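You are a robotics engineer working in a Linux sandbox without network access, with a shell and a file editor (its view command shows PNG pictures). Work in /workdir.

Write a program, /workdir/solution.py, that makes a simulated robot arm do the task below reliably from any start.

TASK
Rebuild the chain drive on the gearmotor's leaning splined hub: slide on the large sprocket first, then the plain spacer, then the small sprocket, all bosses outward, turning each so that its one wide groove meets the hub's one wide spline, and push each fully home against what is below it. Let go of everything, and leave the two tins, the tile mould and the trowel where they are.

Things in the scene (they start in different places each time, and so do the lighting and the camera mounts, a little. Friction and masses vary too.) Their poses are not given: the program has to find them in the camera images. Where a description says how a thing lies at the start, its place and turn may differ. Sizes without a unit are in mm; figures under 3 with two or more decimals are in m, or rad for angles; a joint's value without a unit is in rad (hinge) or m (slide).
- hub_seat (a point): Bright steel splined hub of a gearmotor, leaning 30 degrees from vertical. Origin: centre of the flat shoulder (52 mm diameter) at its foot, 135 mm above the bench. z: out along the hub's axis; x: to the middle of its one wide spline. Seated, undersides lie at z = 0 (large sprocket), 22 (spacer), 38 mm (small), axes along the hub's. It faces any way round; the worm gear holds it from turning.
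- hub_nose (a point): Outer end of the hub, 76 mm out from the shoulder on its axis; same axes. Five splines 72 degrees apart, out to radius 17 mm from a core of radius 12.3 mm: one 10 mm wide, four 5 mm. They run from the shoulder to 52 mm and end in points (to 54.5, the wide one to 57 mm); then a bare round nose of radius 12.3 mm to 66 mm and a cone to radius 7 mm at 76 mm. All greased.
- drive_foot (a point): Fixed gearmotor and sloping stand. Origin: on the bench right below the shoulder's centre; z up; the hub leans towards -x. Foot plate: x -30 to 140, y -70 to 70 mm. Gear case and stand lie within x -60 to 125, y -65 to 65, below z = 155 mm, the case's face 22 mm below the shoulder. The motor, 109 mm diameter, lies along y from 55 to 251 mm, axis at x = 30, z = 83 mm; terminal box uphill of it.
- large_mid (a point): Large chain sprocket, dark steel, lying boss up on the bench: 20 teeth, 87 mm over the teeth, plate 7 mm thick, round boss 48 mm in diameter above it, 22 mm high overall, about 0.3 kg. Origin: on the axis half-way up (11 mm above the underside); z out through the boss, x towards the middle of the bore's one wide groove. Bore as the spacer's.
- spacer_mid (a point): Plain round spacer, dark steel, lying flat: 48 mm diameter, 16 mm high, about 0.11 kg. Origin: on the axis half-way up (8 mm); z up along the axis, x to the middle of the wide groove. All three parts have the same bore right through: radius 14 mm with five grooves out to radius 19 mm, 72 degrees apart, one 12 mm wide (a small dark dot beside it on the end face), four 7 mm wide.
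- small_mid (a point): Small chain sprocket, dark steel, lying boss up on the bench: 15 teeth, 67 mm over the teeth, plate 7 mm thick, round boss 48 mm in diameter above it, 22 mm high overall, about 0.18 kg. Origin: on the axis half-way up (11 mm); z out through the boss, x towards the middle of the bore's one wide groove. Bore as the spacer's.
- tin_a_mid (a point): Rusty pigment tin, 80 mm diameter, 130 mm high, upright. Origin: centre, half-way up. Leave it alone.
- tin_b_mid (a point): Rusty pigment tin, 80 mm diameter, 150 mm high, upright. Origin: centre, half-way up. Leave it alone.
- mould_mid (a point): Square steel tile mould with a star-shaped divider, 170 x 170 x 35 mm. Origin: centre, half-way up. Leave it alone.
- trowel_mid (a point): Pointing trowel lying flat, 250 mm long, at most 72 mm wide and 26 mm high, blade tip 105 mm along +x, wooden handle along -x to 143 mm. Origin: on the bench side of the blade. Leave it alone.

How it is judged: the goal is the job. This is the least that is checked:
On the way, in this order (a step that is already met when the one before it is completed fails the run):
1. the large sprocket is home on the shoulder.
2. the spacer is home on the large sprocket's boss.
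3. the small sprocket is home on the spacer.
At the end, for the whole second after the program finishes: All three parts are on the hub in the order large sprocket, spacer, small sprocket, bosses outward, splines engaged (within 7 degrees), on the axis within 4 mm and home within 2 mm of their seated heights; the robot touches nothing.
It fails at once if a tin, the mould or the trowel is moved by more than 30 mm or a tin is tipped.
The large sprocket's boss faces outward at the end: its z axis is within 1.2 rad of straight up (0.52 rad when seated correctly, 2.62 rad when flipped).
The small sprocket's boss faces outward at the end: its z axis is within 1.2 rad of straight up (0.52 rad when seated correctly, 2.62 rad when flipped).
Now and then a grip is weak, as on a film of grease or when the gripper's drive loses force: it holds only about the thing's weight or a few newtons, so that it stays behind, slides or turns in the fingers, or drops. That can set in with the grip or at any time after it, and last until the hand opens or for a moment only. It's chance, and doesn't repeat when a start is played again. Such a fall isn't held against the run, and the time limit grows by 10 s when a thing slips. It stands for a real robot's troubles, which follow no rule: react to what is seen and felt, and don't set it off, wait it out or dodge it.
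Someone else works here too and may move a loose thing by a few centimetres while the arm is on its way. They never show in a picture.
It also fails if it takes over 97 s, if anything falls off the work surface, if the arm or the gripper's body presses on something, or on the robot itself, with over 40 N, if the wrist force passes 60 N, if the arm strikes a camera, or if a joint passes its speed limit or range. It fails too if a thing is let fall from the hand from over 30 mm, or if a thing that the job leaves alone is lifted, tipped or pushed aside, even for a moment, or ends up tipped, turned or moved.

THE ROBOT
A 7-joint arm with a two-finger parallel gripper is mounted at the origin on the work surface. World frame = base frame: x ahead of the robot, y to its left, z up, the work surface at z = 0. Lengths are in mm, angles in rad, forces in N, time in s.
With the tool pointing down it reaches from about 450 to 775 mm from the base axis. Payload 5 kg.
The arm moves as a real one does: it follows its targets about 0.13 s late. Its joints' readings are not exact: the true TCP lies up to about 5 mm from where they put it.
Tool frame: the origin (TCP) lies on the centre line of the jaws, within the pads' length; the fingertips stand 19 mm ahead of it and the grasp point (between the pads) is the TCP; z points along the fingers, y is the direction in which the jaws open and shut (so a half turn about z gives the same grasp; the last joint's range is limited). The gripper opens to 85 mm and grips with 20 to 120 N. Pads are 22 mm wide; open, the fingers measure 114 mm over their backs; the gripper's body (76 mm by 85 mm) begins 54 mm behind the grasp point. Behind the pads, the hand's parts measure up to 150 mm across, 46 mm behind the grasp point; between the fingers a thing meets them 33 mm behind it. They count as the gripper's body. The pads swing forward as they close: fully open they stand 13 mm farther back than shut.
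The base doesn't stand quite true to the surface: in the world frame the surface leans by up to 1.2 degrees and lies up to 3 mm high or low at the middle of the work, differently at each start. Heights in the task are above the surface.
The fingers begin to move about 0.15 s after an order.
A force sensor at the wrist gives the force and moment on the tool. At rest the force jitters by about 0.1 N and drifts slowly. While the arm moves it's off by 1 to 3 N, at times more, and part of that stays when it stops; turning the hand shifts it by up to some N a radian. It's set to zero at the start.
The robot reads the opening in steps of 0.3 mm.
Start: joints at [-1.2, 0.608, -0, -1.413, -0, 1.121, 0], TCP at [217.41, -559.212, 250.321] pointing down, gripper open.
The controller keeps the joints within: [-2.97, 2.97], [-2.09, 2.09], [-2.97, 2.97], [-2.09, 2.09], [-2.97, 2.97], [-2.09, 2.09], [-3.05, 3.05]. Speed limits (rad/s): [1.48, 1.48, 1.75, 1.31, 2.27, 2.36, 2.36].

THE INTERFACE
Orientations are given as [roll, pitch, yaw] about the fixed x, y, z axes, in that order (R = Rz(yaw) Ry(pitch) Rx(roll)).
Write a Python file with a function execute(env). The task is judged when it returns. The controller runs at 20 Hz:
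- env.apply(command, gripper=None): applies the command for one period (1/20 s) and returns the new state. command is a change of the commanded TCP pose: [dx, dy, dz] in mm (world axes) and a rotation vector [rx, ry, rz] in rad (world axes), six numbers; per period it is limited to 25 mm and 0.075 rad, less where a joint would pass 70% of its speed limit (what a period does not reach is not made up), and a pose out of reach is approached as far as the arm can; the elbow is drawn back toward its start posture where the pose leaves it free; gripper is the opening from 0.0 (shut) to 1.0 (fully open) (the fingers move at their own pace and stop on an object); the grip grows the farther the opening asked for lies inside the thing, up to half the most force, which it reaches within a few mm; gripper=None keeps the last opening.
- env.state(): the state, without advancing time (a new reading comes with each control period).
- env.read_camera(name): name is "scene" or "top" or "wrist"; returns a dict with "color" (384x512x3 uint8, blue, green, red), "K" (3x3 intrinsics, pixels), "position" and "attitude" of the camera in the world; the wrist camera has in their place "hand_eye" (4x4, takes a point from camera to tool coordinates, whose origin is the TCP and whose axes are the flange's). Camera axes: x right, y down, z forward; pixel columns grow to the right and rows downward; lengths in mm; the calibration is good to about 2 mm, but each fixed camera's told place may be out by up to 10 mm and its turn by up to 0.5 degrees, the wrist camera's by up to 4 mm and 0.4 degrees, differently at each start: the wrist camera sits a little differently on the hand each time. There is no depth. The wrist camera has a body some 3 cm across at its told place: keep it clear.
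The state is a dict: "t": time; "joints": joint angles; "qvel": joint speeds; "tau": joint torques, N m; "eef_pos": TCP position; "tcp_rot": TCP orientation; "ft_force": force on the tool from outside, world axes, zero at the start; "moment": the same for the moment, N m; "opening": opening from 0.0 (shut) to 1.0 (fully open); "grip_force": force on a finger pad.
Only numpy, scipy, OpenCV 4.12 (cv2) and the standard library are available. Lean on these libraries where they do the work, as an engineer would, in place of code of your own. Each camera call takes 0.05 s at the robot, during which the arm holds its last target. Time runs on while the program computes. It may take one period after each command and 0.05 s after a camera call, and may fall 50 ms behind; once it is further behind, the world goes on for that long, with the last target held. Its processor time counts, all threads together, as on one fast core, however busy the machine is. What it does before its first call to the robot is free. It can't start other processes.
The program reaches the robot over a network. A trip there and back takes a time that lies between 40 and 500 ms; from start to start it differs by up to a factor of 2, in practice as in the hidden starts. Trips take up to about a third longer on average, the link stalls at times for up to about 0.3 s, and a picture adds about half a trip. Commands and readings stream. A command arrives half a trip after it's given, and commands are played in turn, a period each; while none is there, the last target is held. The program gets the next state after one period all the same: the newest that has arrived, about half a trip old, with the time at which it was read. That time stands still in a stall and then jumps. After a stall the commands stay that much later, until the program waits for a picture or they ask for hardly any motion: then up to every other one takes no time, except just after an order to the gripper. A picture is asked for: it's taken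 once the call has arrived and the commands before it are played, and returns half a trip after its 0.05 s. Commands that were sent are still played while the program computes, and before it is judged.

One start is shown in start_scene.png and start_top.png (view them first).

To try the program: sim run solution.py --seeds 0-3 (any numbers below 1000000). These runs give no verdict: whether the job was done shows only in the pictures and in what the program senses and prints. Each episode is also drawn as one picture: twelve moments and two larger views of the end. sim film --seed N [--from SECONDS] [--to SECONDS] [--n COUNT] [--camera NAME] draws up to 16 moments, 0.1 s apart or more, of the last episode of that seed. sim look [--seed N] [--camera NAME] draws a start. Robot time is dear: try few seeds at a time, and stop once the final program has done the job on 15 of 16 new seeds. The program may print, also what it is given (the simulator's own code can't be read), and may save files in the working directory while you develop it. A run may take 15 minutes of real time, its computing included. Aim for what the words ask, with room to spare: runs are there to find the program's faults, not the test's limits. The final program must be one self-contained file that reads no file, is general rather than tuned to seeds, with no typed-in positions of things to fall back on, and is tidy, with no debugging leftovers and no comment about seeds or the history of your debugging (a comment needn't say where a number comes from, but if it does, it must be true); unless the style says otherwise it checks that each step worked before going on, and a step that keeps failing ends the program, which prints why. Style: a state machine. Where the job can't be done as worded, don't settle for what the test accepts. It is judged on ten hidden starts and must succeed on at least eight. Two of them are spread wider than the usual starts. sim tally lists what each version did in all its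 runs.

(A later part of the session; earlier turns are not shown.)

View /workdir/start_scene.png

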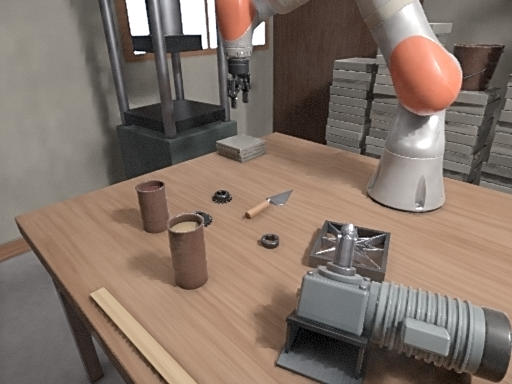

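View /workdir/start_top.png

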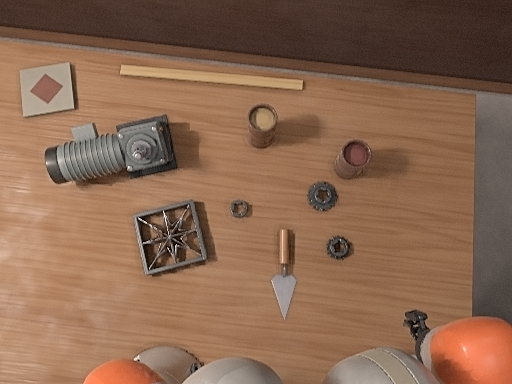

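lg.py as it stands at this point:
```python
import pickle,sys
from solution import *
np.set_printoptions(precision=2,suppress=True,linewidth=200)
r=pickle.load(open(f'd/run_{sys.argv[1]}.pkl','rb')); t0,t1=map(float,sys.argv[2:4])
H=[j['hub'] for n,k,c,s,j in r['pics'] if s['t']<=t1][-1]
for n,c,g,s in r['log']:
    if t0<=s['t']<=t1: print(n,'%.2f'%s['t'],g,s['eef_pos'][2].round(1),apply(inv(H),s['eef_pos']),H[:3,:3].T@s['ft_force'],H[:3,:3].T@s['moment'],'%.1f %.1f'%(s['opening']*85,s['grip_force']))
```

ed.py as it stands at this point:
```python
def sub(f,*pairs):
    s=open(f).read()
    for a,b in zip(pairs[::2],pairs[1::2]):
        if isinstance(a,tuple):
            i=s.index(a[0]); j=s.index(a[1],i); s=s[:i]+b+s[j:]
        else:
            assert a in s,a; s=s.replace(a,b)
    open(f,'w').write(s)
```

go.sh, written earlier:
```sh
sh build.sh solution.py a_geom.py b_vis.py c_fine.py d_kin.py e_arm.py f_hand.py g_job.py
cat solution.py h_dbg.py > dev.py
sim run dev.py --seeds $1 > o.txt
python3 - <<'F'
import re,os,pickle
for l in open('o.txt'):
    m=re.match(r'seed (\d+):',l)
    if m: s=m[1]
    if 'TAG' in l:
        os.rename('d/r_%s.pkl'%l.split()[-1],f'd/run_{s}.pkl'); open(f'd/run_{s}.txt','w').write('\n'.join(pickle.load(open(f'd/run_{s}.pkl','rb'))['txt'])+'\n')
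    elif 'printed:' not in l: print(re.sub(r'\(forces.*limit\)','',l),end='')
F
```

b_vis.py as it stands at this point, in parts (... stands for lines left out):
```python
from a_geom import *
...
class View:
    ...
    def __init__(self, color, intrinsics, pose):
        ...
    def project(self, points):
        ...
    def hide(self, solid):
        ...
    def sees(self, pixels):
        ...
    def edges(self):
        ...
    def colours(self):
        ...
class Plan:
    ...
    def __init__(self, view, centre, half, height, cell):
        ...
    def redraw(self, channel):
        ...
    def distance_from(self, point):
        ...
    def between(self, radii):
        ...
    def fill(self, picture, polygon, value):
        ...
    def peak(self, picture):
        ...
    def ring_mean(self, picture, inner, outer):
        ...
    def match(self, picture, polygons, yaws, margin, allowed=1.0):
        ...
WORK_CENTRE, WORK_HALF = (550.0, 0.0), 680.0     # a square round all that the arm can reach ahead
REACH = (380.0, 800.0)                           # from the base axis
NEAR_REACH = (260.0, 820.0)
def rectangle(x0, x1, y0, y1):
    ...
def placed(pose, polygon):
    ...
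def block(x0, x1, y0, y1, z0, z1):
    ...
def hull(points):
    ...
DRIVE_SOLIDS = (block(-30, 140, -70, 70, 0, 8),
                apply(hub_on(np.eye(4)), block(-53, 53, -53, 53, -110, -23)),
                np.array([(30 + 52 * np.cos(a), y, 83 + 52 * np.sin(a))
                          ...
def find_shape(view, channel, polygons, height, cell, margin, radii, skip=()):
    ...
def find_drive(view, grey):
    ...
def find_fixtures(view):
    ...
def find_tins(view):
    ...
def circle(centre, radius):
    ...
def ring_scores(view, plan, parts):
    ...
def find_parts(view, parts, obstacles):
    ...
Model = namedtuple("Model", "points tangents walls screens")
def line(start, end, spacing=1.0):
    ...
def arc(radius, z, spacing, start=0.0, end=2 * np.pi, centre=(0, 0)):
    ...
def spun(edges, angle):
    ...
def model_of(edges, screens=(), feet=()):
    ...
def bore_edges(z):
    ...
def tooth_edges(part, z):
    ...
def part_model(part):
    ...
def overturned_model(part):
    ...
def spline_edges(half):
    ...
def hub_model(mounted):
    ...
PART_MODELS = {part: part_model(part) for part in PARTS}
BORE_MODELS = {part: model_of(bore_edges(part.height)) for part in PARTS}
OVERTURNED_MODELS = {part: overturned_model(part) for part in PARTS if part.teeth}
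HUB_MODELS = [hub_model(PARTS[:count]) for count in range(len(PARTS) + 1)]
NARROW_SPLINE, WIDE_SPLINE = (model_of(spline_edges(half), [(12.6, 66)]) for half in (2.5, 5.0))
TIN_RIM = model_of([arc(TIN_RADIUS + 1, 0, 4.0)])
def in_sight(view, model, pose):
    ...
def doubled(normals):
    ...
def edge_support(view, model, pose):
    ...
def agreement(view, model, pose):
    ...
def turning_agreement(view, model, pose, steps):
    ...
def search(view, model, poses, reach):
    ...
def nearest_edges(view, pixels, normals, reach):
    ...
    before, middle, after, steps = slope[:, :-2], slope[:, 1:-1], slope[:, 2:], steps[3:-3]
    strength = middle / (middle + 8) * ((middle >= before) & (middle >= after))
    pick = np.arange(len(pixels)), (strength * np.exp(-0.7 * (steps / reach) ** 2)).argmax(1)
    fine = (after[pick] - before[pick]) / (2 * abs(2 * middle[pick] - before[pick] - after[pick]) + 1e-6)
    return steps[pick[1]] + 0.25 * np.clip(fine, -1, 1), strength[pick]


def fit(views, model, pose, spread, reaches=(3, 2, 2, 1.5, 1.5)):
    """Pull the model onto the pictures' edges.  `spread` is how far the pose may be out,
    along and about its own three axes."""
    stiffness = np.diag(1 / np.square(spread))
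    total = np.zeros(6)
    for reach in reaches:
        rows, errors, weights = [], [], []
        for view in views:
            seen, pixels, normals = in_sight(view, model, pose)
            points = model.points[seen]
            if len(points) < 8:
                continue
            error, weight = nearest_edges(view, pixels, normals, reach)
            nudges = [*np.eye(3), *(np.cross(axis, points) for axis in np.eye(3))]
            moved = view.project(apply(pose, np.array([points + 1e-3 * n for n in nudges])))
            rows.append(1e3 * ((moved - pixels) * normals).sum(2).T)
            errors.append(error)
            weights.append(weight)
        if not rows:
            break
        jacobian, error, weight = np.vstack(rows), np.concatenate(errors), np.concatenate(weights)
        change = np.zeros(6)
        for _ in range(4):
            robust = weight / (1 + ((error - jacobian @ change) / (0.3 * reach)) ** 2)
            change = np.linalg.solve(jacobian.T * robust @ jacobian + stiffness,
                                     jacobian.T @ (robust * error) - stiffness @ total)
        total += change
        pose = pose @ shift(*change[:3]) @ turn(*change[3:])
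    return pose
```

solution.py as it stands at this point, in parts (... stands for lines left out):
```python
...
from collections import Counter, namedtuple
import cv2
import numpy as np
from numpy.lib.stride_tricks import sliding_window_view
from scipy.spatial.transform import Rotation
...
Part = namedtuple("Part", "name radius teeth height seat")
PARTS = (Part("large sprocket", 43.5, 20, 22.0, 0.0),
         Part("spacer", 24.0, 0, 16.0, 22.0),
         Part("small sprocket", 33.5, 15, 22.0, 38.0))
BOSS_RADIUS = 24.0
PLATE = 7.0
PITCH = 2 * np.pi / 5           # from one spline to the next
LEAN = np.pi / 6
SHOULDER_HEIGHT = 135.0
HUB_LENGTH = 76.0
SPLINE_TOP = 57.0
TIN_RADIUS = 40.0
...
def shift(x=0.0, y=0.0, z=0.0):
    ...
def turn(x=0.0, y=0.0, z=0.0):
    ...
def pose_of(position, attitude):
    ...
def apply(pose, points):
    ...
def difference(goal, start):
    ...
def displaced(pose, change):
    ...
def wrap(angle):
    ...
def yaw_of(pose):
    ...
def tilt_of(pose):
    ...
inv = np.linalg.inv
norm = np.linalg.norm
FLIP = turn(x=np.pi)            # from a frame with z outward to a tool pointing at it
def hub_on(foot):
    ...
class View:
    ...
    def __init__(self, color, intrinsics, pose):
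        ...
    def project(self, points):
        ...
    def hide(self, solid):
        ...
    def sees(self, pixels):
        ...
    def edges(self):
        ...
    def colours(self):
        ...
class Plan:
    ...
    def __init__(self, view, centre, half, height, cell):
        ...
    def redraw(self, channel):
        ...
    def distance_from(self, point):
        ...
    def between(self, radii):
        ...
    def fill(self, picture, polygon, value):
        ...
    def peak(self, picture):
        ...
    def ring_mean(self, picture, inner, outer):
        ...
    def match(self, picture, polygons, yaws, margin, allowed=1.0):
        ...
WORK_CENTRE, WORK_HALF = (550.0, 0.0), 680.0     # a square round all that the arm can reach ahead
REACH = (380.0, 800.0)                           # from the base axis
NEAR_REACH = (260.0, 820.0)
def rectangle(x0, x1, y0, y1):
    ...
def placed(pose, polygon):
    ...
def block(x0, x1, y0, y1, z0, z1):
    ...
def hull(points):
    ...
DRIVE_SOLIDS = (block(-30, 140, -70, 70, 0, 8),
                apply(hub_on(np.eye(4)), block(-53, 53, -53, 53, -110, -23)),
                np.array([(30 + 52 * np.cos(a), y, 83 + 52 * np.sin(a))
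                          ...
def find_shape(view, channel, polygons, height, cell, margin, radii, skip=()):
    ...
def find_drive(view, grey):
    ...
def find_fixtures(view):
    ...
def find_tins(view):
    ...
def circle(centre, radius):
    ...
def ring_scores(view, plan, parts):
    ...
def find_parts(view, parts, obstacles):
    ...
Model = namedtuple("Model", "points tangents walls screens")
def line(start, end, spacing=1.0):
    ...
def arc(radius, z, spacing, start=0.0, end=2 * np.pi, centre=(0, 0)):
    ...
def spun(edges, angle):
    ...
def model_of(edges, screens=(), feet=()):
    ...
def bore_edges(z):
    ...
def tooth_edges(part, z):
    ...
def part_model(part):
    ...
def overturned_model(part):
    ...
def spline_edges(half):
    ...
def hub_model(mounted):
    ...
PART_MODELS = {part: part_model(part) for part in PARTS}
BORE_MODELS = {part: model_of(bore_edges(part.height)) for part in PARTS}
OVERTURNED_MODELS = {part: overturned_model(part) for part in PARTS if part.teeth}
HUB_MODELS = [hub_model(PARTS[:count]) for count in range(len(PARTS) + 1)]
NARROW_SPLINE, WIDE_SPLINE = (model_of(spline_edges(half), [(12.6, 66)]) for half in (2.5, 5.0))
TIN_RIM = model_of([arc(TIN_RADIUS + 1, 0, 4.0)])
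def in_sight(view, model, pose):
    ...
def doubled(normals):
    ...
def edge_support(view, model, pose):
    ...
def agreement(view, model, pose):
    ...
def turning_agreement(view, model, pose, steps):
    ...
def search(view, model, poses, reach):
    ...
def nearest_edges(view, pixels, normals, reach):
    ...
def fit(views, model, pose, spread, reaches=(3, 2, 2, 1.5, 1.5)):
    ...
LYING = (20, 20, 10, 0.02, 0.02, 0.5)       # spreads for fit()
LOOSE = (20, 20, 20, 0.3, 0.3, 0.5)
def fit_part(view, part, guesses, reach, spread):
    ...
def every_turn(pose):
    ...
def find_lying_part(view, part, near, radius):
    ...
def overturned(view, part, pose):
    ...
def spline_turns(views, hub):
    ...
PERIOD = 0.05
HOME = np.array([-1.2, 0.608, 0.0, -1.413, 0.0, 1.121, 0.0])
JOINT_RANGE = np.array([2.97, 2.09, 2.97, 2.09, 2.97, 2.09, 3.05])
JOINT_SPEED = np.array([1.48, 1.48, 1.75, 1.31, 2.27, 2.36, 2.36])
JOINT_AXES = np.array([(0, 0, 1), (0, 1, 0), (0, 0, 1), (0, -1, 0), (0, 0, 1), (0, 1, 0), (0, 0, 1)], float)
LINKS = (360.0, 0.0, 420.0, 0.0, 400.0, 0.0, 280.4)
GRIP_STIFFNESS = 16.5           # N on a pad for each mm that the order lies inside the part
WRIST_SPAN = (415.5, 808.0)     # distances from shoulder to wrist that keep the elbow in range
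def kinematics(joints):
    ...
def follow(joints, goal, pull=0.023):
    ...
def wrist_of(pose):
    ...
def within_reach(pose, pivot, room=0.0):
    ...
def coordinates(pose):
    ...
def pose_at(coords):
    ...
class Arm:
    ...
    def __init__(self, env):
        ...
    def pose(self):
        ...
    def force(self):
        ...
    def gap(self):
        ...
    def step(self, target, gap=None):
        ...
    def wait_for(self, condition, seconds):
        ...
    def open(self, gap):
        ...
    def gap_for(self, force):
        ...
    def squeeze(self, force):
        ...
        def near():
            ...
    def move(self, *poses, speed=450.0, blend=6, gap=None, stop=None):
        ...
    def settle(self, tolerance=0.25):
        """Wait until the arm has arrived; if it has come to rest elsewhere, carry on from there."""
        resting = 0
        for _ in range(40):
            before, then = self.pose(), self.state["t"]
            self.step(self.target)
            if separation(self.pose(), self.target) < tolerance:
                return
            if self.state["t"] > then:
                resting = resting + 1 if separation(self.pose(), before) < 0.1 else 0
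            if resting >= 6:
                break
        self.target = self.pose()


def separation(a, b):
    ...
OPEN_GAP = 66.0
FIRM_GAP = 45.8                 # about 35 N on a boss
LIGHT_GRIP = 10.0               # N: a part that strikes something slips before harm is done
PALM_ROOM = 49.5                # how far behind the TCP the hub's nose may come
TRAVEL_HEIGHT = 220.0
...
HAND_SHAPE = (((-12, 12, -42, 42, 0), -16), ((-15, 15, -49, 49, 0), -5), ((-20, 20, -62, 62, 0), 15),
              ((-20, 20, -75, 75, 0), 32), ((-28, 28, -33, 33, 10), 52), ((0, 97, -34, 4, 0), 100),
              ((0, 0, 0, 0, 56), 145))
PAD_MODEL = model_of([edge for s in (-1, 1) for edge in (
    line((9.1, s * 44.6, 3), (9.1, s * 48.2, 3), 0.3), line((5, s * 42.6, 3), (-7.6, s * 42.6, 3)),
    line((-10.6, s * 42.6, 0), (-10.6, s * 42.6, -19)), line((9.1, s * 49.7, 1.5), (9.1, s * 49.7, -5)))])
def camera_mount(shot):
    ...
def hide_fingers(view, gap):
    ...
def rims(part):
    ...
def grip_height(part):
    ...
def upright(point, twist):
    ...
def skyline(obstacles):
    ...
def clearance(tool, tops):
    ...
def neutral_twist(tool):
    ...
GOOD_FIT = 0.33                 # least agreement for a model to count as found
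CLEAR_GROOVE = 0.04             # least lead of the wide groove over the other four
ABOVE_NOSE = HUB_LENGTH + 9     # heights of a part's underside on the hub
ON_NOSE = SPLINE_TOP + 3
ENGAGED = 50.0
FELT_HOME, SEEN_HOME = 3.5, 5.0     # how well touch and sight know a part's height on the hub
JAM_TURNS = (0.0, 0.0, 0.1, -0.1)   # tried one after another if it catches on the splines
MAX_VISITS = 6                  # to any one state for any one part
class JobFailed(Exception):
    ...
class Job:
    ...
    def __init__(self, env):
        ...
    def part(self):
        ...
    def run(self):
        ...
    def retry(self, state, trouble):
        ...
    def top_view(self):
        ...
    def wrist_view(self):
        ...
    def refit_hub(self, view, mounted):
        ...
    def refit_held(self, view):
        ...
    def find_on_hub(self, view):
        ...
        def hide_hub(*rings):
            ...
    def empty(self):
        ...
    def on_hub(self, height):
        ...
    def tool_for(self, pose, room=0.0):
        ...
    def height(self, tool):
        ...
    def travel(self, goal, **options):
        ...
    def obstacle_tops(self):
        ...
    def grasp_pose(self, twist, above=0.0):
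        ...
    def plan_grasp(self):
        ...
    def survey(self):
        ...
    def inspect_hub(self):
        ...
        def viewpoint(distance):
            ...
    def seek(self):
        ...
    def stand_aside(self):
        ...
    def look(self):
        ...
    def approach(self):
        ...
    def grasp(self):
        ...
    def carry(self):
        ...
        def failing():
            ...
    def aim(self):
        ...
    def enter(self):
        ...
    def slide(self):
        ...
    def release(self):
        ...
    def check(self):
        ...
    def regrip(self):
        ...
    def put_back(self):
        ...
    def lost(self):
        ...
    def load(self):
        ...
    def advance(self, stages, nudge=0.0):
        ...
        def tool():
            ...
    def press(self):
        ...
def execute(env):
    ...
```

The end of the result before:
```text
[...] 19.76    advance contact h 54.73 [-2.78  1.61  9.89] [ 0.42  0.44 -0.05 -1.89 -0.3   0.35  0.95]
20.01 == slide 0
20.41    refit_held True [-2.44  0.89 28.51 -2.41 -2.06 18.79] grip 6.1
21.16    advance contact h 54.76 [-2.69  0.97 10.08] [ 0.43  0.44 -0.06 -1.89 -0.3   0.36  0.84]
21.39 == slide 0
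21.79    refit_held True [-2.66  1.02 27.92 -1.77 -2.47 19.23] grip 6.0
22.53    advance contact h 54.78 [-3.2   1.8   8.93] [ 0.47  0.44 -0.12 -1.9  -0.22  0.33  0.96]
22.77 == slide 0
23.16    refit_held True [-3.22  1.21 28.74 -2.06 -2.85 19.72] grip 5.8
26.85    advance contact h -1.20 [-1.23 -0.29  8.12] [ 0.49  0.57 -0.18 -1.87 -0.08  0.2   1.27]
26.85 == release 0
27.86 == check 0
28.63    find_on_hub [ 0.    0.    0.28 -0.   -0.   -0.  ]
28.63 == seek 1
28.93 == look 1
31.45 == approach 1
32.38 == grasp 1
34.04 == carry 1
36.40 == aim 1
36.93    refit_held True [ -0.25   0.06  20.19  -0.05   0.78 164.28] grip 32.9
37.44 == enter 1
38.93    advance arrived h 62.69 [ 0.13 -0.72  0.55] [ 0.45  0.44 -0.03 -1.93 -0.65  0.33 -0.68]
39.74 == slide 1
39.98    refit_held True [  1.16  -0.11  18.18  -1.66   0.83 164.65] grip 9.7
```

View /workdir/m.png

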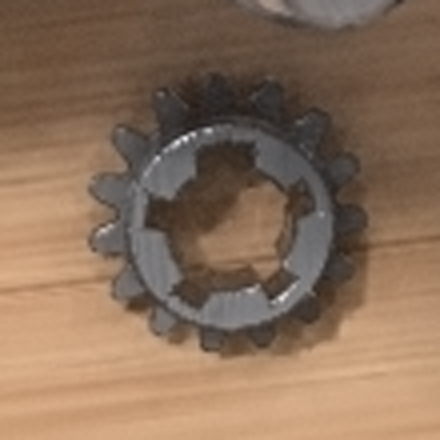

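```bash
cd /workdir; sed -i 's/if resting >= 6:/if resting >= 12:/; s/for _ in range(40):/for _ in range(50):/' e_arm.py
echo "[('spline',0.55),('slide',0,0,52,22)]" > inj.txt; sh go.sh 19;  grep -hE "==|advance|refit_held|find_on" d/run_19.txt | sed -n 12,30p; sed -n '/--- the job/,$p' solution.py; awk 'length>110' solution.py
```

```text
seed 19: stopped at 19.04 s: the force at the wrist passed 60 N (19.04 s, 0.98 s of it while the program computed)
  peaks : {'wrist_N': 60.89, 'joint_speed': 0.6}
    17.3 INJECT ('slide', 0, 0, 52, 22)
seed 19 drawn, picture: /workdir/pics/film_50_19.png
1 run
17.28 == slide 0
17.74    refit_held True [-0.14 -0.02 26.41  0.3   1.12 17.39] grip 9.7
# ---------------------------------------------------------------- the job

GOOD_FIT = 0.33                 # least agreement for a model to count as found
CLEAR_GROOVE = 0.04             # least lead of the wide groove over the other four
ABOVE_NOSE = HUB_LENGTH + 9     # heights of a part's underside on the hub
ON_NOSE = SPLINE_TOP + 3
ENGAGED = 50.0
FELT_HOME, SEEN_HOME = 3.5, 5.0     # how well touch and sight know a part's height on the hub
JAM_TURNS = (0.0, 0.0, 0.1, -0.1)   # tried one after another if it catches on the splines
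MAX_VISITS = 6                  # to any one state for any one part


class JobFailed(Exception):
    pass


class Job:
    """State machine: each state is a method that returns the next state, or None at the end.

    survey > inspect_hub, then for each part: seek > look > approach > grasp > carry > aim >
    enter > slide > release > check.  lost, put_back and regrip recover from slips.
    """

    def __init__(self, env):
        self.env, self.arm = env, Arm(env)
        self.done = 0               # parts mounted so far
        self.visits = Counter()
        self.trouble = ""           # what last went wrong
        self.mount = None           # wrist camera in the tool frame
        self.fixtures, self.tins, self.others = [], [], []      # obstacles in the top camera's map
        self.map_error = np.zeros(2)
        self.hub = None
        self.splines = []           # turns at which the wide spline may lie, likeliest first
        self.places = []            # where the part may lie
        self.lying = None           # the part on the bench
        self.twist = 0.0            # of the planned grasp
        self.held = None            # the part in the tool frame
        self.stranded = None        # the part, let go of on the hub, in the hub's frame
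        self.unloaded = None        # wrist force without contact
        self.aside = np.zeros(2)    # how far the hand has given way across the hub's axis
        self.jams = 0               # times the part has caught on the splines
        self.pressed = False        # the part has been felt to bottom

    @property
    def part(self):
        return PARTS[self.done]

    def run(self):
        state = self.survey
        while state:
            self.visits[state.__name__] += 1
            if self.visits[state.__name__] > MAX_VISITS:
                raise JobFailed(f"'{state.__name__}' keeps failing for the {self.part.name}: {self.trouble}")
            state = state()

    def retry(self, state, trouble):
        self.trouble = trouble
        print(f"{self.arm.state['t']:.1f} s, {self.part.name}: {trouble}")
        return state

    # -- sensing

    def top_view(self):
        shot = self.env.read_camera("top")
        return View(shot["color"], shot["K"], pose_of(shot["position"], shot["attitude"]))

    def wrist_view(self):
        self.arm.settle(1.0)
        shot = self.env.read_camera("wrist")
        self.arm.state = self.env.state()
        view = View(shot["color"], shot["K"], self.arm.pose() @ self.mount)
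        view.tool = self.arm.pose()
        hide_fingers(view, self.arm.gap())
        return view

    def refit_hub(self, view, mounted):
        """Measure the hub again from the arm's present posture."""
        model = HUB_MODELS[mounted]
        _, hub = search(view, model, [self.hub @ shift(z=z) for z in (-3, 0, 3)], 12)
        hub = fit([view], model, hub, (5, 5, 5, 0.003, 0.003, 0.005))
        found = agreement(view, model, hub) > GOOD_FIT
        if found:
            self.hub = hub
        return found

    def refit_held(self, view):
        """Measure the part in the fingers: first where it should be, then slid, turned or tipped."""
        expected = [view.tool @ self.held @ turn(z=angle) for angle in np.linspace(-0.16, 0.16, 9)]
        pads = view.tool @ shift(z=8)
        level = view.tool @ shift(z=grip_height(self.part)) @ FLIP
        slipped = (pose for tip in (0, -0.25, 0.25, -0.5, 0.5) for drop in (0, 6) for pose in
                   every_turn(pads @ turn(y=tip) @ inv(pads) @ level @ shift(z=-drop)))
        for guesses, reach, least in (((), 8, 1.3 * GOOD_FIT), (slipped, 22, GOOD_FIT)):
            pose, score, lead = fit_part(view, self.part, [*expected, *guesses], reach, LOOSE)
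            if score > least and lead > CLEAR_GROOVE:
                self.held = inv(view.tool) @ pose
                return True
        return False

    def find_on_hub(self, view):
        """The part's pose in the hub's frame, or None if it is not on the hub."""
        part, model = self.part, PART_MODELS[self.part]

        def hide_hub(*rings):
            view.hide(apply(self.hub, np.vstack([arc(radius, z, 4.0)[0] for radius, z in rings])))

        hide_hub((11, 70), (8, HUB_LENGTH))
        guesses = [pose for z in (52, 56, 61) for pose in every_turn(self.on_hub(z))]
        perched, score, lead = fit_part(view, part, guesses, 8, LOOSE)
        perched = inv(self.hub) @ perched
        if (score > 1.2 * GOOD_FIT and lead > CLEAR_GROOVE
                and norm(perched[:2, 3]) < 6 and perched[2, 3] > ENGAGED - 3):
            return perched
        if part.seat + part.height < SPLINE_TOP:
            hide_hub((14, part.seat + part.height), (17, 53))
        hide_hub((13, part.seat + part.height), (13, 66))
        # The lowest guesses put the part's face where the face below it is, in case it is absent.
        heights = part.seat + np.add.outer((0, -part.height), (-2, 0, 2)).ravel()
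        seated = search(view, model, [self.on_hub(z) @ turn(z=play)
                                      for z in heights for play in (-0.04, 0, 0.04)], 4)[1]
        seated = fit([view], model, seated, (2, 2, 2, 0.01, 0.01, 0.05))
        height = (inv(self.hub) @ seated)[2, 3]
        if agreement(view, model, seated) > 0.55 * GOOD_FIT and height > part.seat - SEEN_HOME:
            return inv(self.hub) @ self.on_hub(height)
        return None

    def empty(self):
        return self.arm.state["grip_force"] < 0.5 and self.arm.gap() < max(47, self.arm.gap_order + 0.3)

    # -- planning

    def on_hub(self, height):
        return self.hub @ turn(z=self.splines[0]) @ shift(z=height)

    def tool_for(self, pose, room=0.0):
        """The tool pose that brings the held part to a pose."""
        return within_reach(pose @ inv(self.held), apply(pose, (0, 0, self.part.height / 3)), room)

    def height(self, tool):
        """Height of the held part's underside above the shoulder."""
        return (inv(self.hub) @ tool @ self.held)[2, 3]

    def travel(self, goal, **options):
        """Rise, cross above the tins and the hub, and come down on the goal."""
        ends = (self.arm.target, goal)
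        for extra in range(0, 100, 10):
            rise, cross = (shift(z=max(0, TRAVEL_HEIGHT - end[2, 3]) + extra) @ end for end in ends)
            way = apply(inv(self.hub), [pose_at(coords)[:3, 3] for coords in
                                        np.linspace(coordinates(rise), coordinates(cross), 16)])
            if not np.any((norm(way[:, :2], axis=1) < 80) & (way[:, 2] < HUB_LENGTH + 45)):
                break
        return self.arm.move(rise, cross, goal, **options)

    def obstacle_tops(self):
        obstacles = self.fixtures + self.others + [(circle(c, TIN_RADIUS), h) for c, h in self.tins]
        return skyline(obstacles) + (*self.map_error, self.lying[2, 3])

    def grasp_pose(self, twist, above=0.0):
        point = apply(self.lying, (0, 0, self.part.height))
        tool = upright(point + (0, 0, grip_height(self.part) - self.part.height + above), twist)
        return within_reach(tool, tool[:3, 3])

    def plan_grasp(self):
        """Choose the twist that keeps the hand clear here and the last joint in range at the hub."""
        tops, now = self.obstacle_tops(), coordinates(self.arm.target)[5]
        neutral = neutral_twist(self.hub @ shift(z=60) @ FLIP)
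        options = []
        for twist in np.arange(-2.9, 2.91, 0.1):
            tool = self.grasp_pose(twist)
            room = clearance(tool, tops)
            later = coordinates(self.on_hub(ON_NOSE) @ inv(self.lying) @ tool)[5]
            strain = (max(0, abs(later - neutral) - 2.2) + max(0, abs(later) - 2.6)
                      + 0.3 * max(0, abs(twist) - 2.6))
            turning = abs(twist - now) + max(0, abs(later - twist) - 1.5) + 0.3 * abs(later)
            options.append((turning + 12 * strain + 0.05 * max(0, 25 - room) ** 2, twist, room))
        return min(options)[1:]

    # -- states

    def survey(self):
        self.mount = camera_mount(self.env.read_camera("wrist"))
        view = self.top_view()
        foot, self.fixtures = find_fixtures(view)
        self.tins = find_tins(view)
        if foot is None:
            return self.retry(self.survey, "the gearmotor is not to be seen from above")
        self.hub = hub_on(foot)
        return self.inspect_hub

    def inspect_hub(self):
        """Look straight down the hub's axis, where all five splines show round the nose."""
        def viewpoint(distance):
            tool = self.hub @ shift(z=distance) @ turn(z=-np.pi / 2) @ FLIP @ shift(*-self.mount[:3, 3])
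            return within_reach(tool, apply(tool, self.mount[:3, 3]), 6)

        model, views = HUB_MODELS[0], []
        self.travel(viewpoint(225))
        view = self.wrist_view()
        guesses = [displaced(self.hub, np.array([0, 0, z, 0, 0, yaw]))
                   for z in (-9, 0, 9) for yaw in np.arange(-0.12, 0.121, 0.03)]
        hub = fit([view], model, search(view, model, guesses, 55)[1], LOOSE, (4, 3, 3, 2, 2, 1.5))
        if agreement(view, model, hub) < GOOD_FIT or abs(tilt_of(hub) - LEAN) > 0.06:
            return self.retry(self.inspect_hub, "the hub is not recognised from close by")
        self.hub = hub
        for distance in (210, 185, 235):
            self.arm.move(viewpoint(distance), blend=4)
            view = self.wrist_view()
            if self.refit_hub(view, 0):
                view.pose = inv(self.hub) @ view.pose
                views.append(view)
                ranking = spline_turns(views, np.eye(4))
                if ranking[0][0] - ranking[1][0] > 0.45 / len(views) ** 2:
                    self.splines = [angle for _, angle in ranking]
                    return self.seek
        return self.retry(self.inspect_hub, "the wide spline cannot be told from the others")

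    def seek(self):
        """With the arm out of the way, find the part and its neighbours from above."""
        view = self.top_view()
        tins = find_tins(view)
        if len(tins) >= len(self.tins):
            self.tins = tins
        obstacles = self.fixtures + [(circle(c, TIN_RADIUS), h) for c, h in self.tins]
        places = find_parts(view, PARTS[self.done:], obstacles)
        self.places = places.pop(self.part)
        self.others = [(circle(found[0], part.radius), part.height) for part, found in places.items() if found]
        return self.look if self.places else self.retry(self.stand_aside, "not to be seen on the bench")

    def stand_aside(self):
        bearing = np.arctan2(self.hub[1, 3], self.hub[0, 3]) + 0.3
        self.travel(pose_at((560, bearing, 270, 0, 0, coordinates(self.arm.target)[5])), gap=OPEN_GAP)
        return self.seek

    def look(self):
        """From travelling height, make sure of the part and find its wide groove."""
        place = self.places.pop(0)
        near = np.r_[place + self.map_error, 0]
        twist = coordinates(self.arm.target)[5]
        twist -= np.clip(twist, -1.3, 1.3) * min(1, norm(self.arm.target[:2, 3] - near[:2]) / 250)
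        self.travel(upright(near + (0, 0, TRAVEL_HEIGHT), twist) @ shift(x=-20), gap=OPEN_GAP)
        view = self.wrist_view()
        for radius in (30, 80, 150):
            pose, score, _ = find_lying_part(view, self.part, near, radius)
            if score > GOOD_FIT:
                break
        else:
            return self.retry(self.look if self.places else self.stand_aside, "not where it was expected")
        if self.visits["carry"] and overturned(view, self.part, pose):
            raise JobFailed(f"the {self.part.name} has landed boss down and cannot be turned over")
        if norm(pose[:2, 3] - place) < 20 and not self.visits["grasp"]:
            self.map_error = pose[:2, 3] - place
        self.lying = pose
        return self.approach

    def approach(self):
        """Stop with the fingertips just above the part and measure it again."""
        self.twist, room = self.plan_grasp()
        if room < 0:
            raise JobFailed(f"there is no room for the hand round the {self.part.name}")
        self.travel(self.grasp_pose(self.twist, 28), gap=OPEN_GAP)
        return self.grasp

    def grasp(self):
        view, planned = self.wrist_view(), self.lying
        for radius in (15, 70):
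            pose, score, lead = find_lying_part(view, self.part, planned[:3, 3], radius)
            if score > GOOD_FIT and lead > CLEAR_GROOVE:
                break
        else:
            self.places = [planned[:2, 3] - self.map_error]
            return self.retry(self.look, "no longer under the hand")
        self.lying = pose
        tool = self.grasp_pose(self.twist)
        turned = abs(wrap(yaw_of(pose) - yaw_of(planned))) > 0.3
        if turned or norm(pose[:2, 3] - planned[:2, 3]) > 6:
            if turned or clearance(tool, self.obstacle_tops()) < 15:
                return self.retry(self.approach, "it has moved and needs another grasp")
            self.arm.move(shift(z=28) @ tool, speed=200)
            return self.retry(self.grasp, "it has moved")
        unloaded = self.arm.force()
        if not self.arm.move(shift(z=16) @ tool, tool, speed=(100, 45), blend=3,
                             stop=lambda: norm(self.arm.force() - unloaded) > 8):
            self.arm.move(shift(z=28) @ tool, blend=1)
            return self.retry(self.grasp, "the fingers met something on the way down")
        for gap in (56, 52, 50, 49, 48, 47.2, 46.5, FIRM_GAP):
            self.arm.step(shift(z=0.15 * max(0, 48 - gap)) @ tool, gap)     # the pads swing forward
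        if not self.arm.wait_for(lambda: self.arm.state["grip_force"] > 20, 0.9) or self.arm.gap() > 50:
            self.arm.open(OPEN_GAP)
            self.arm.move(shift(z=28) @ tool)
            return self.retry(self.grasp, "no firm grip")
        self.held = inv(tool) @ self.lying
        self.held[1, 3] = 0
        return self.carry

    def carry(self):
        """Bring the part beside the hub's nose, so that the camera sees both."""
        tool = self.on_hub(ABOVE_NOSE + 2) @ inv(self.held) @ shift(-62, 12)

        def failing():
            rising = norm(self.arm.target[:2, 3] - self.lying[:2, 3]) < 60
            return self.empty() or (rising and self.arm.state["grip_force"] < 0.6 * LIGHT_GRIP)

        if self.travel(within_reach(tool, apply(self.hub, (0, 0, HUB_LENGTH)), 5), stop=failing):
            return self.aim
        self.arm.settle(5.0)
        if self.empty():
            return self.retry(self.lost, "slipped out of the fingers")
        return self.retry(self.put_back, "the grip has gone weak")

    def aim(self):
        view = self.wrist_view()
        if self.empty():
            return self.retry(self.lost, "slipped out of the fingers")
        if not self.refit_held(view):
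            return self.retry(self.put_back, "not recognised in the fingers")
        if tilt_of(self.held) > 0.14 or self.held[2, 3] > grip_height(self.part) + 6:
            return self.retry(self.put_back, "it has slipped too far in the fingers")
        view.hide(apply(view.tool @ self.held, rims(self.part)))
        self.refit_hub(view, self.done)
        if not self.arm.move(self.tool_for(self.on_hub(ABOVE_NOSE), 1), speed=200, blend=4, stop=self.empty):
            return self.retry(self.lost, "slipped out of the fingers")
        return self.enter

    def enter(self):
        """Lower the part over the bare nose."""
        aimed = self.arm.target
        self.arm.settle(0.6)
        if separation(self.arm.pose(), aimed) > 5:
            return self.retry(self.put_back, "the arm cannot line it up with this grasp")
        self.unloaded, self.aside = self.arm.force(), np.zeros(2)
        outcome = self.advance(((ON_NOSE + 2, 22.0),))
        if outcome == "empty":
            return self.retry(self.release, "slipped out of the fingers over the hub")
        if outcome == "contact":
            self.arm.move(self.tool_for(self.on_hub(ABOVE_NOSE + 5)), speed=60, blend=2)
            return self.retry(self.carry, "it struck the hub's nose")
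        self.arm.squeeze(LIGHT_GRIP)
        return self.slide

    def slide(self):
        """Line up the grooves, feel the way onto the splines, slide down and press home."""
        seat = self.part.seat
        nudge = JAM_TURNS[self.jams]
        if self.height(self.arm.target) > ENGAGED:
            before = self.held
            self.refit_held(self.wrist_view())
            if self.empty():
                return self.retry(self.release, "slipped out of the fingers on the hub")
            change = inv(before) @ self.held
            if norm(change[:3, 3]) < 3.5 and tilt_of(change) < 0.06:   # measuring noise, not a slip
                self.held = before @ shift(*change[:3, 3] / 2) @ turn(z=yaw_of(change))
            self.aside = np.zeros(2)
            self.arm.move(self.tool_for(self.on_hub(ON_NOSE) @ turn(z=nudge)), speed=30, blend=2)
        outcome = self.advance(((55.5, 25.0), (ENGAGED + 1, 8.0), (seat + 3.5, 40.0),
                                (seat - 2, 6.0), (seat - 4.5, 3.0)), nudge)
        height = self.height(self.arm.pose())
        if outcome != "contact":
            return self.retry(self.release, "slipped in the fingers on the hub")
        if height < seat + FELT_HOME:
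            self.splines[0] += nudge
            self.jams, self.pressed = 0, self.press()
            return self.release
        if height < ENGAGED - 1:
            self.arm.move(shift(*self.hub[:3, 2] * 0.5) @ self.arm.target, blend=1)
            self.arm.wait_for(lambda: self.load()[2] < 3, 0.5)
            return self.retry(self.slide, f"it stuck {height - seat:.0f} mm short of home")
        self.jams += 1
        self.arm.move(self.tool_for(self.on_hub(ON_NOSE + 2) @ turn(z=nudge)), speed=40, blend=2)
        if self.jams < len(JAM_TURNS):
            return self.retry(self.slide, "it caught on the ends of the splines")
        if self.done or len(self.splines) == 1:
            raise JobFailed(f"the {self.part.name} does not go onto the splines")
        self.jams, self.splines, self.visits["slide"] = 0, self.splines[1:], 0
        return self.retry(self.slide, "trying the next likeliest spline as the wide one")

    def release(self):
        self.arm.open(OPEN_GAP)
        tool = self.arm.target
        rise = HUB_LENGTH + 30 - apply(inv(self.hub), tool[:3, 3])[2]
        way = [shift(*self.hub[:3, 2] * rise * share) @ tool for share in (0.33, 0.67, 1)]
        self.arm.move(*(within_reach(pose, pose[:3, 3], 2) for pose in way), speed=200, blend=4)
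        return self.check

    def check(self):
        """See where the part sits now that the hand has let go."""
        view = self.wrist_view()
        self.refit_hub(view, self.done + 1)
        self.stranded = self.find_on_hub(view)
        pressed, self.pressed = self.pressed, False
        if self.stranded is None and not pressed:
            return self.retry(self.stand_aside, "it is not on the hub")
        if self.stranded is not None:
            short = self.stranded[2, 3] - self.part.seat
            if short > SEEN_HOME or not pressed:
                return self.retry(self.regrip, f"seen {short:.1f} mm from home, pushing it again")
        print(f"{self.arm.state['t']:.1f} s, {self.part.name}: home")
        self.done, self.jams = self.done + 1, 0
        self.visits.clear()
        return self.seek if self.done < len(PARTS) else None

    def regrip(self):
        """Take hold again of a part that is on the hub."""
        roll = yaw_of(inv(self.hub) @ self.arm.target)
        height = max(self.stranded[2, 3], self.part.seat) + grip_height(self.part) + 1
        way = [self.hub @ shift(z=z) @ turn(z=roll) @ FLIP for z in np.linspace(HUB_LENGTH + 28, height, 4)]
        self.arm.move(*(within_reach(pose, pose[:3, 3]) for pose in way), speed=(150, 150, 150, 50), blend=3)
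        self.arm.settle(0.6)
        self.unloaded, self.aside = self.arm.force(), np.zeros(2)
        for gap in (56, 52, 50, 49, 48.5, 48, 47.6, 47.2):
            self.arm.step(self.arm.target, gap)
        self.arm.wait_for(lambda: self.arm.state["grip_force"] > LIGHT_GRIP, 0.4)
        if not self.arm.squeeze(LIGHT_GRIP):
            return self.retry(self.release, "no grip on the hub")
        self.held = inv(self.arm.target) @ self.hub @ self.stranded
        if self.stranded[2, 3] > ENGAGED - 3:
            lifted = shift(*self.hub[:3, 2] * max(0, ON_NOSE + 1 - self.stranded[2, 3])) @ self.arm.target
            self.arm.move(within_reach(lifted, lifted[:3, 3]), speed=30, blend=2)
        return self.slide

    def put_back(self):
        """Set a badly held part down where it came from."""
        if not self.travel(self.grasp_pose(self.twist, 40), stop=self.empty):
            return self.retry(self.lost, "slipped out of the fingers")
        self.arm.settle(5.0)
        self.arm.squeeze(LIGHT_GRIP)
        view = self.wrist_view()
        if self.empty():
            return self.retry(self.lost, "slipped out of the fingers")
        drop, speed = 22.0, 7.0
        if self.refit_held(view):
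            lowest = apply(self.arm.target @ self.held, rims(self.part))[:, 2].min()
            drop, speed = min(37.0, lowest - self.lying[2, 3] - 3), 50.0
        unloaded = self.arm.force()
        if not self.arm.move(shift(z=-drop) @ self.arm.target, speed=speed, blend=2,
                             stop=lambda: norm(self.arm.force() - unloaded) > 5):
            self.arm.step(self.arm.pose())
        self.arm.open(OPEN_GAP)
        self.arm.move(self.grasp_pose(self.twist, 28))
        return self.grasp

    def lost(self):
        """Look for a dropped part below where the hand is."""
        dropped = self.arm.pose()[:2, 3]
        self.arm.settle(5.0)
        if norm(dropped - self.hub[:2, 3]) < 130:
            self.travel(self.tool_for(self.on_hub(ABOVE_NOSE), 2), gap=OPEN_GAP)
            return self.check
        self.places = [dropped - self.map_error]
        return self.look

    # -- guarded motion along the hub

    def load(self):
        """Contact force in the hub's frame."""
        return self.hub[:3, :3].T @ (self.arm.force() - self.unloaded)

    def advance(self, stages, nudge=0.0):
        """Lower the part through stages of (height, speed), giving way to sideways forces.
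        Returns "arrived", "contact" or "empty"."""
        height = self.height(self.arm.target)

        def tool():
            aside = shift(*self.hub[:3, :2] @ self.aside)
            return self.tool_for(aside @ self.on_hub(height) @ turn(z=nudge))

        for _ in range(300):
            load, reached = self.load(), self.height(self.arm.pose())
            if self.empty():
                return "empty"
            if load[2] > 6 or norm(load[:2]) > 20:
                height = max(height, reached)
                self.arm.step(tool())
                return "contact"
            if reached < stages[-1][0] + 0.8 and height <= stages[-1][0]:
                return "arrived"
            end, speed = next((stage for stage in stages if height > stage[0]), stages[-1])
            if reached - height < 0.3 + 0.35 * speed:      # the order never runs far ahead of the arm
                height = max(end, height - speed * PERIOD)
            self.aside = np.clip(self.aside + 0.008 * (load[:2] - np.clip(load[:2], -2, 2)), -4, 4)
            self.arm.step(tool())
        return "contact"

    def press(self):
        """Push the part against what is below it.  True if it bears the push."""
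        for _ in range(30):
            if self.load()[2] > 8:
                return True
            lag = self.height(self.arm.pose()) - self.height(self.arm.target)
            self.arm.step(shift(*self.hub[:3, 2] * (-0.06 if lag < 0.7 else 0)) @ self.arm.target)
        return False


def execute(env):
    cv2.setNumThreads(1)
    try:
        Job(env).run()
        print("All three parts are home.")
    except JobFailed as failure:
        print(f"Stopped: {failure}")
    other = fit([view], model, search(view, model, [pose @ shift(z=z) for z in range(-15, 4, 3)], 20)[1], LYING)
        self.others = [(circle(found[0], part.radius), part.height) for part, found in places.items() if found]
```

```bash
cd /workdir; python3 lg.py 19 17.6 19.1 | cut -c1-140
```

```text
slide 17.78 0.611764705882353 220.6 [-0.06  0.4  88.66] [-0.22  0.56  0.21] [ 0.02  0.54 -0.02] 50.0 0.0
slide 17.84 0.611764705882353 220.7 [ 0.09  0.46 88.71] [-0.29  0.48  0.01] [ 0.    0.56 -0.  ] 52.0 0.0
slide 17.89 0.611764705882353 220.6 [ 0.12  0.47 88.63] [-0.39  0.45  0.34] [ 0.    0.56 -0.01] 52.0 0.0
slide 17.94 0.611764705882353 220.3 [ 0.15  0.47 88.23] [-0.44  0.13  0.22] [ 0.    0.56 -0.  ] 52.0 0.0
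slide 17.99 0.611764705882353 219.8 [ 0.19  0.44 87.62] [-0.47  0.15 -0.13] [-0.    0.55 -0.  ] 52.0 0.0
slide 18.04 0.611764705882353 219.2 [ 0.2   0.42 86.96] [-0.39  0.41 -0.39] [ 0.    0.55 -0.01] 52.0 0.0
slide 18.08 0.611764705882353 218.6 [ 0.22  0.41 86.23] [-0.24  0.25 -0.22] [ 0.01  0.55 -0.  ] 52.0 0.0
slide 18.14 0.611764705882353 217.6 [ 0.22  0.41 85.01] [-0.1   0.42 -0.63] [ 0.    0.56 -0.01] 52.0 0.0
slide 18.18 0.611764705882353 216.8 [ 0.21  0.41 84.09] [ 0.1   0.17 -0.82] [ 0.01  0.56 -0.  ] 52.0 0.0
slide 18.23 0.611764705882353 216.0 [ 0.2   0.4  83.15] [-0.48  0.02 -1.04] [0.   0.55 0.  ] 52.0 0.0
slide 18.29 0.611764705882353 215.4 [ 0.19  0.38 82.47] [-0.19  0.15 -0.23] [ 0.01  0.55 -0.  ] 52.0 0.0
slide 18.34 0.611764705882353 215.0 [ 0.2   0.4  82.03] [-0.1   0.42 -0.38] [ 0.01  0.55 -0.02] 52.0 0.0
slide 18.39 0.611764705882353 214.7 [ 0.2   0.4  81.64] [-0.16  0.42 -0.5 ] [-0.    0.55 -0.01] 52.0 0.0
slide 18.43 0.611764705882353 214.5 [ 0.21  0.4  81.39] [-0.19  0.23 -0.52] [ 0.    0.56 -0.01] 52.0 0.0
slide 18.47 0.611764705882353 214.2 [ 0.21  0.4  81.07] [-0.2   0.39 -0.51] [0.01 0.57 0.  ] 52.0 0.0
slide 18.54 0.611764705882353 213.7 [ 0.22  0.41 80.48] [-0.53  0.16 -0.28] [ 0.01  0.55 -0.01] 52.0 0.0
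slide 18.58 0.611764705882353 213.4 [ 0.22  0.4  80.15] [-0.29 -0.   -0.5 ] [-0.    0.55 -0.  ] 52.0 0.0
slide 18.62 0.611764705882353 213.1 [ 0.22  0.4  79.82] [-0.36 -0.06 -0.31] [ 0.01  0.56 -0.  ] 52.0 0.0
slide 18.69 0.611764705882353 212.6 [ 0.2   0.41 79.28] [-0.12  0.38 -0.32] [-0.01  0.55  0.  ] 52.0 0.0
slide 18.73 0.611764705882353 212.4 [ 0.22  0.4  79.02] [-0.23  0.41 -0.28] [ 0.01  0.55 -0.01] 52.0 0.0
slide 18.79 0.611764705882353 212.0 [ 0.22  0.4  78.48] [-0.79  0.43 -0.2 ] [-0.    0.54  0.  ] 52.0 0.0
slide 18.84 0.5576491912270459 211.6 [ 0.21  0.4  78.11] [-0.19  0.32 -0.36] [ 0.01  0.56 -0.02] 52.0 0.0
slide 18.88 None 211.3 [ 0.21  0.4  77.78] [-0.22  0.59  0.16] [ 0.    0.56 -0.01] 52.0 0.0
slide 18.94 None 210.5 [ 0.26  0.41 76.71] [-0.74 -0.05  2.49] [-0.23  0.62 -0.01] 52.0 1.1
slide 18.98 None 209.4 [ 0.28  0.33 75.51] [-0.37 -0.12 19.09] [-0.42  0.6   0.  ] 52.0 9.5
```

```bash
cd /workdir; python3 - <<'E'
from ed import sub
sub('g_job.py',
'''        return self.arm.state["grip_force"] < 0.5 and self.arm.gap() < max(47, self.arm.gap_order + 0.3)''',
'''        """No force on the pads, and no boss keeping them apart."""
        propped = max(47, self.arm.gap_order + 0.3) < self.arm.gap() < 50
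        return self.arm.state["grip_force"] < 0.5 and not propped''',
"(ENGAGED + 1, 8.0)","(ENGAGED - 3, 7.0)",
"self.others = [(circle(found[0], part.radius), part.height) for part","self.others = [(circle(found[0], part.radius), part.height)\n                       for part",
"    def survey(self):\n",'    def survey(self):\n        """Correct the wrist camera\'s mount and map the bench from above."""\n',
"    def aim(self):\n",'    def aim(self):\n        """Measure part and hub in one picture, then move onto the hub\'s axis."""\n',
"    def release(self):\n",'    def release(self):\n        """Open the fingers and back off along the hub."""\n',
"self.twist, 28)","self.twist, HOVER)","shift(z=28)","shift(z=HOVER)",
"ABOVE_NOSE = HUB","HOVER = 28.0                    # above the grasp, for the last look at a part\nABOVE_NOSE = HUB")
sub('c_fine.py',"    other = fit([view], model, search(view, model, [pose @ shift(z=z) for z in range(-15, 4, 3)], 20)[1], LYING)\n","    _, other = search(view, model, [pose @ shift(z=z) for z in range(-15, 4, 3)], 20)\n    other = fit([view], model, other, LYING)\n")
sub('b_vis.py',("def fit(views","        change = np.zeros(6)"),'''def fit(view, model, pose, spread, reaches=(3, 2, 2, 1.5, 1.5)):
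    """Pull the model onto the picture's edges.  `spread` is how far the pose may be out,
    along and about its own three axes."""
    stiffness = np.diag(1 / np.square(spread))
    total = np.zeros(6)
    for reach in reaches:
        seen, pixels, normals = in_sight(view, model, pose)
        points = model.points[seen]
        if len(points) < 8:
            break
        error, weight = nearest_edges(view, pixels, normals, reach)
        nudges = [*np.eye(3), *(np.cross(axis, points) for axis in np.eye(3))]
        moved = view.project(apply(pose, np.array([points + 1e-3 * n for n in nudges])))
        jacobian = 1e3 * ((moved - pixels) * normals).sum(2).T
''')
E
sed -i 's/fit(\[view\],/fit(view,/' c_fine.py f_hand.py g_job.py
sh go.sh 19;  grep -hE "==|advance|refit_held|find_on" d/run_19.txt | sed -n 12,30p
```

```text
seed 19: ran (66.51 s, 1.68 s of it while the program computed)
  peaks : {'wrist_N': 27.79, 'joint_speed': 0.6}
    17.3 INJECT ('slide', 0, 0, 52, 22)
    18.0 s, large sprocket: slipped in the fingers on the hub
    18.7 s, large sprocket: seen 55.0 mm from home, pushing it again
    22.1 s, large sprocket: it caught on the ends of the splines
    23.6 s, large sprocket: it caught on the ends of the splines
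    25.2 s, large sprocket: it caught on the ends of the splines
    26.8 s, large sprocket: trying the next likeliest spline as the wide one
    32.8 s, large sprocket: home
    48.7 s, spacer: home
    65.0 s, small sprocket: home
    All three parts are home.
seed 19 drawn, picture: /workdir/pics/film_51_19.png
1 run
17.34 == slide 0
17.81    refit_held True [-0.2  -0.02 26.53  0.33  1.08 17.34] grip 9.7
17.96    advance empty h 62.13 [1.57 0.54 3.6 ] [ 0.57  0.43 -0.17 -1.91 -0.46  0.35  1.16]
17.96 == release 0
18.25 == check 0
18.79    find_on_hub [-1.6  -0.46 55.02 -2.6   4.7  -1.01]
18.79 == regrip 0
20.44 == slide 0
20.86    refit_held True [-1.52  1.39 27.92 -3.73 -3.89 18.28] grip 9.5
21.81    advance contact h 54.91 [-4.59 -0.43 11.24] [ 0.38  0.43 -0.02 -1.9  -0.24  0.32  0.87]
22.05 == slide 0
22.44    refit_held True [-1.47  1.53 27.82 -4.61 -4.33 18.6 ] grip 9.9
23.34    advance contact h 54.49 [-4.91 -0.84 15.19] [ 0.39  0.44 -0.04 -1.9  -0.22  0.32  0.84]
23.59 == slide 0
24.07    refit_held True [-1.6   1.66 27.68 -4.63 -4.78 18.94] grip 10.5
24.92    advance contact h 54.30 [-4.24 -1.   15.25] [ 0.39  0.44 -0.03 -1.89 -0.23  0.34  0.75]
25.18 == slide 0
25.68    refit_held True [-1.39  1.7  27.06 -4.96 -5.2  19.03] grip 11.0
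26.57    advance contact h 54.18 [-4.36 -1.94 18.64] [ 0.44  0.44 -0.1  -1.91 -0.15  0.3   0.87]
```

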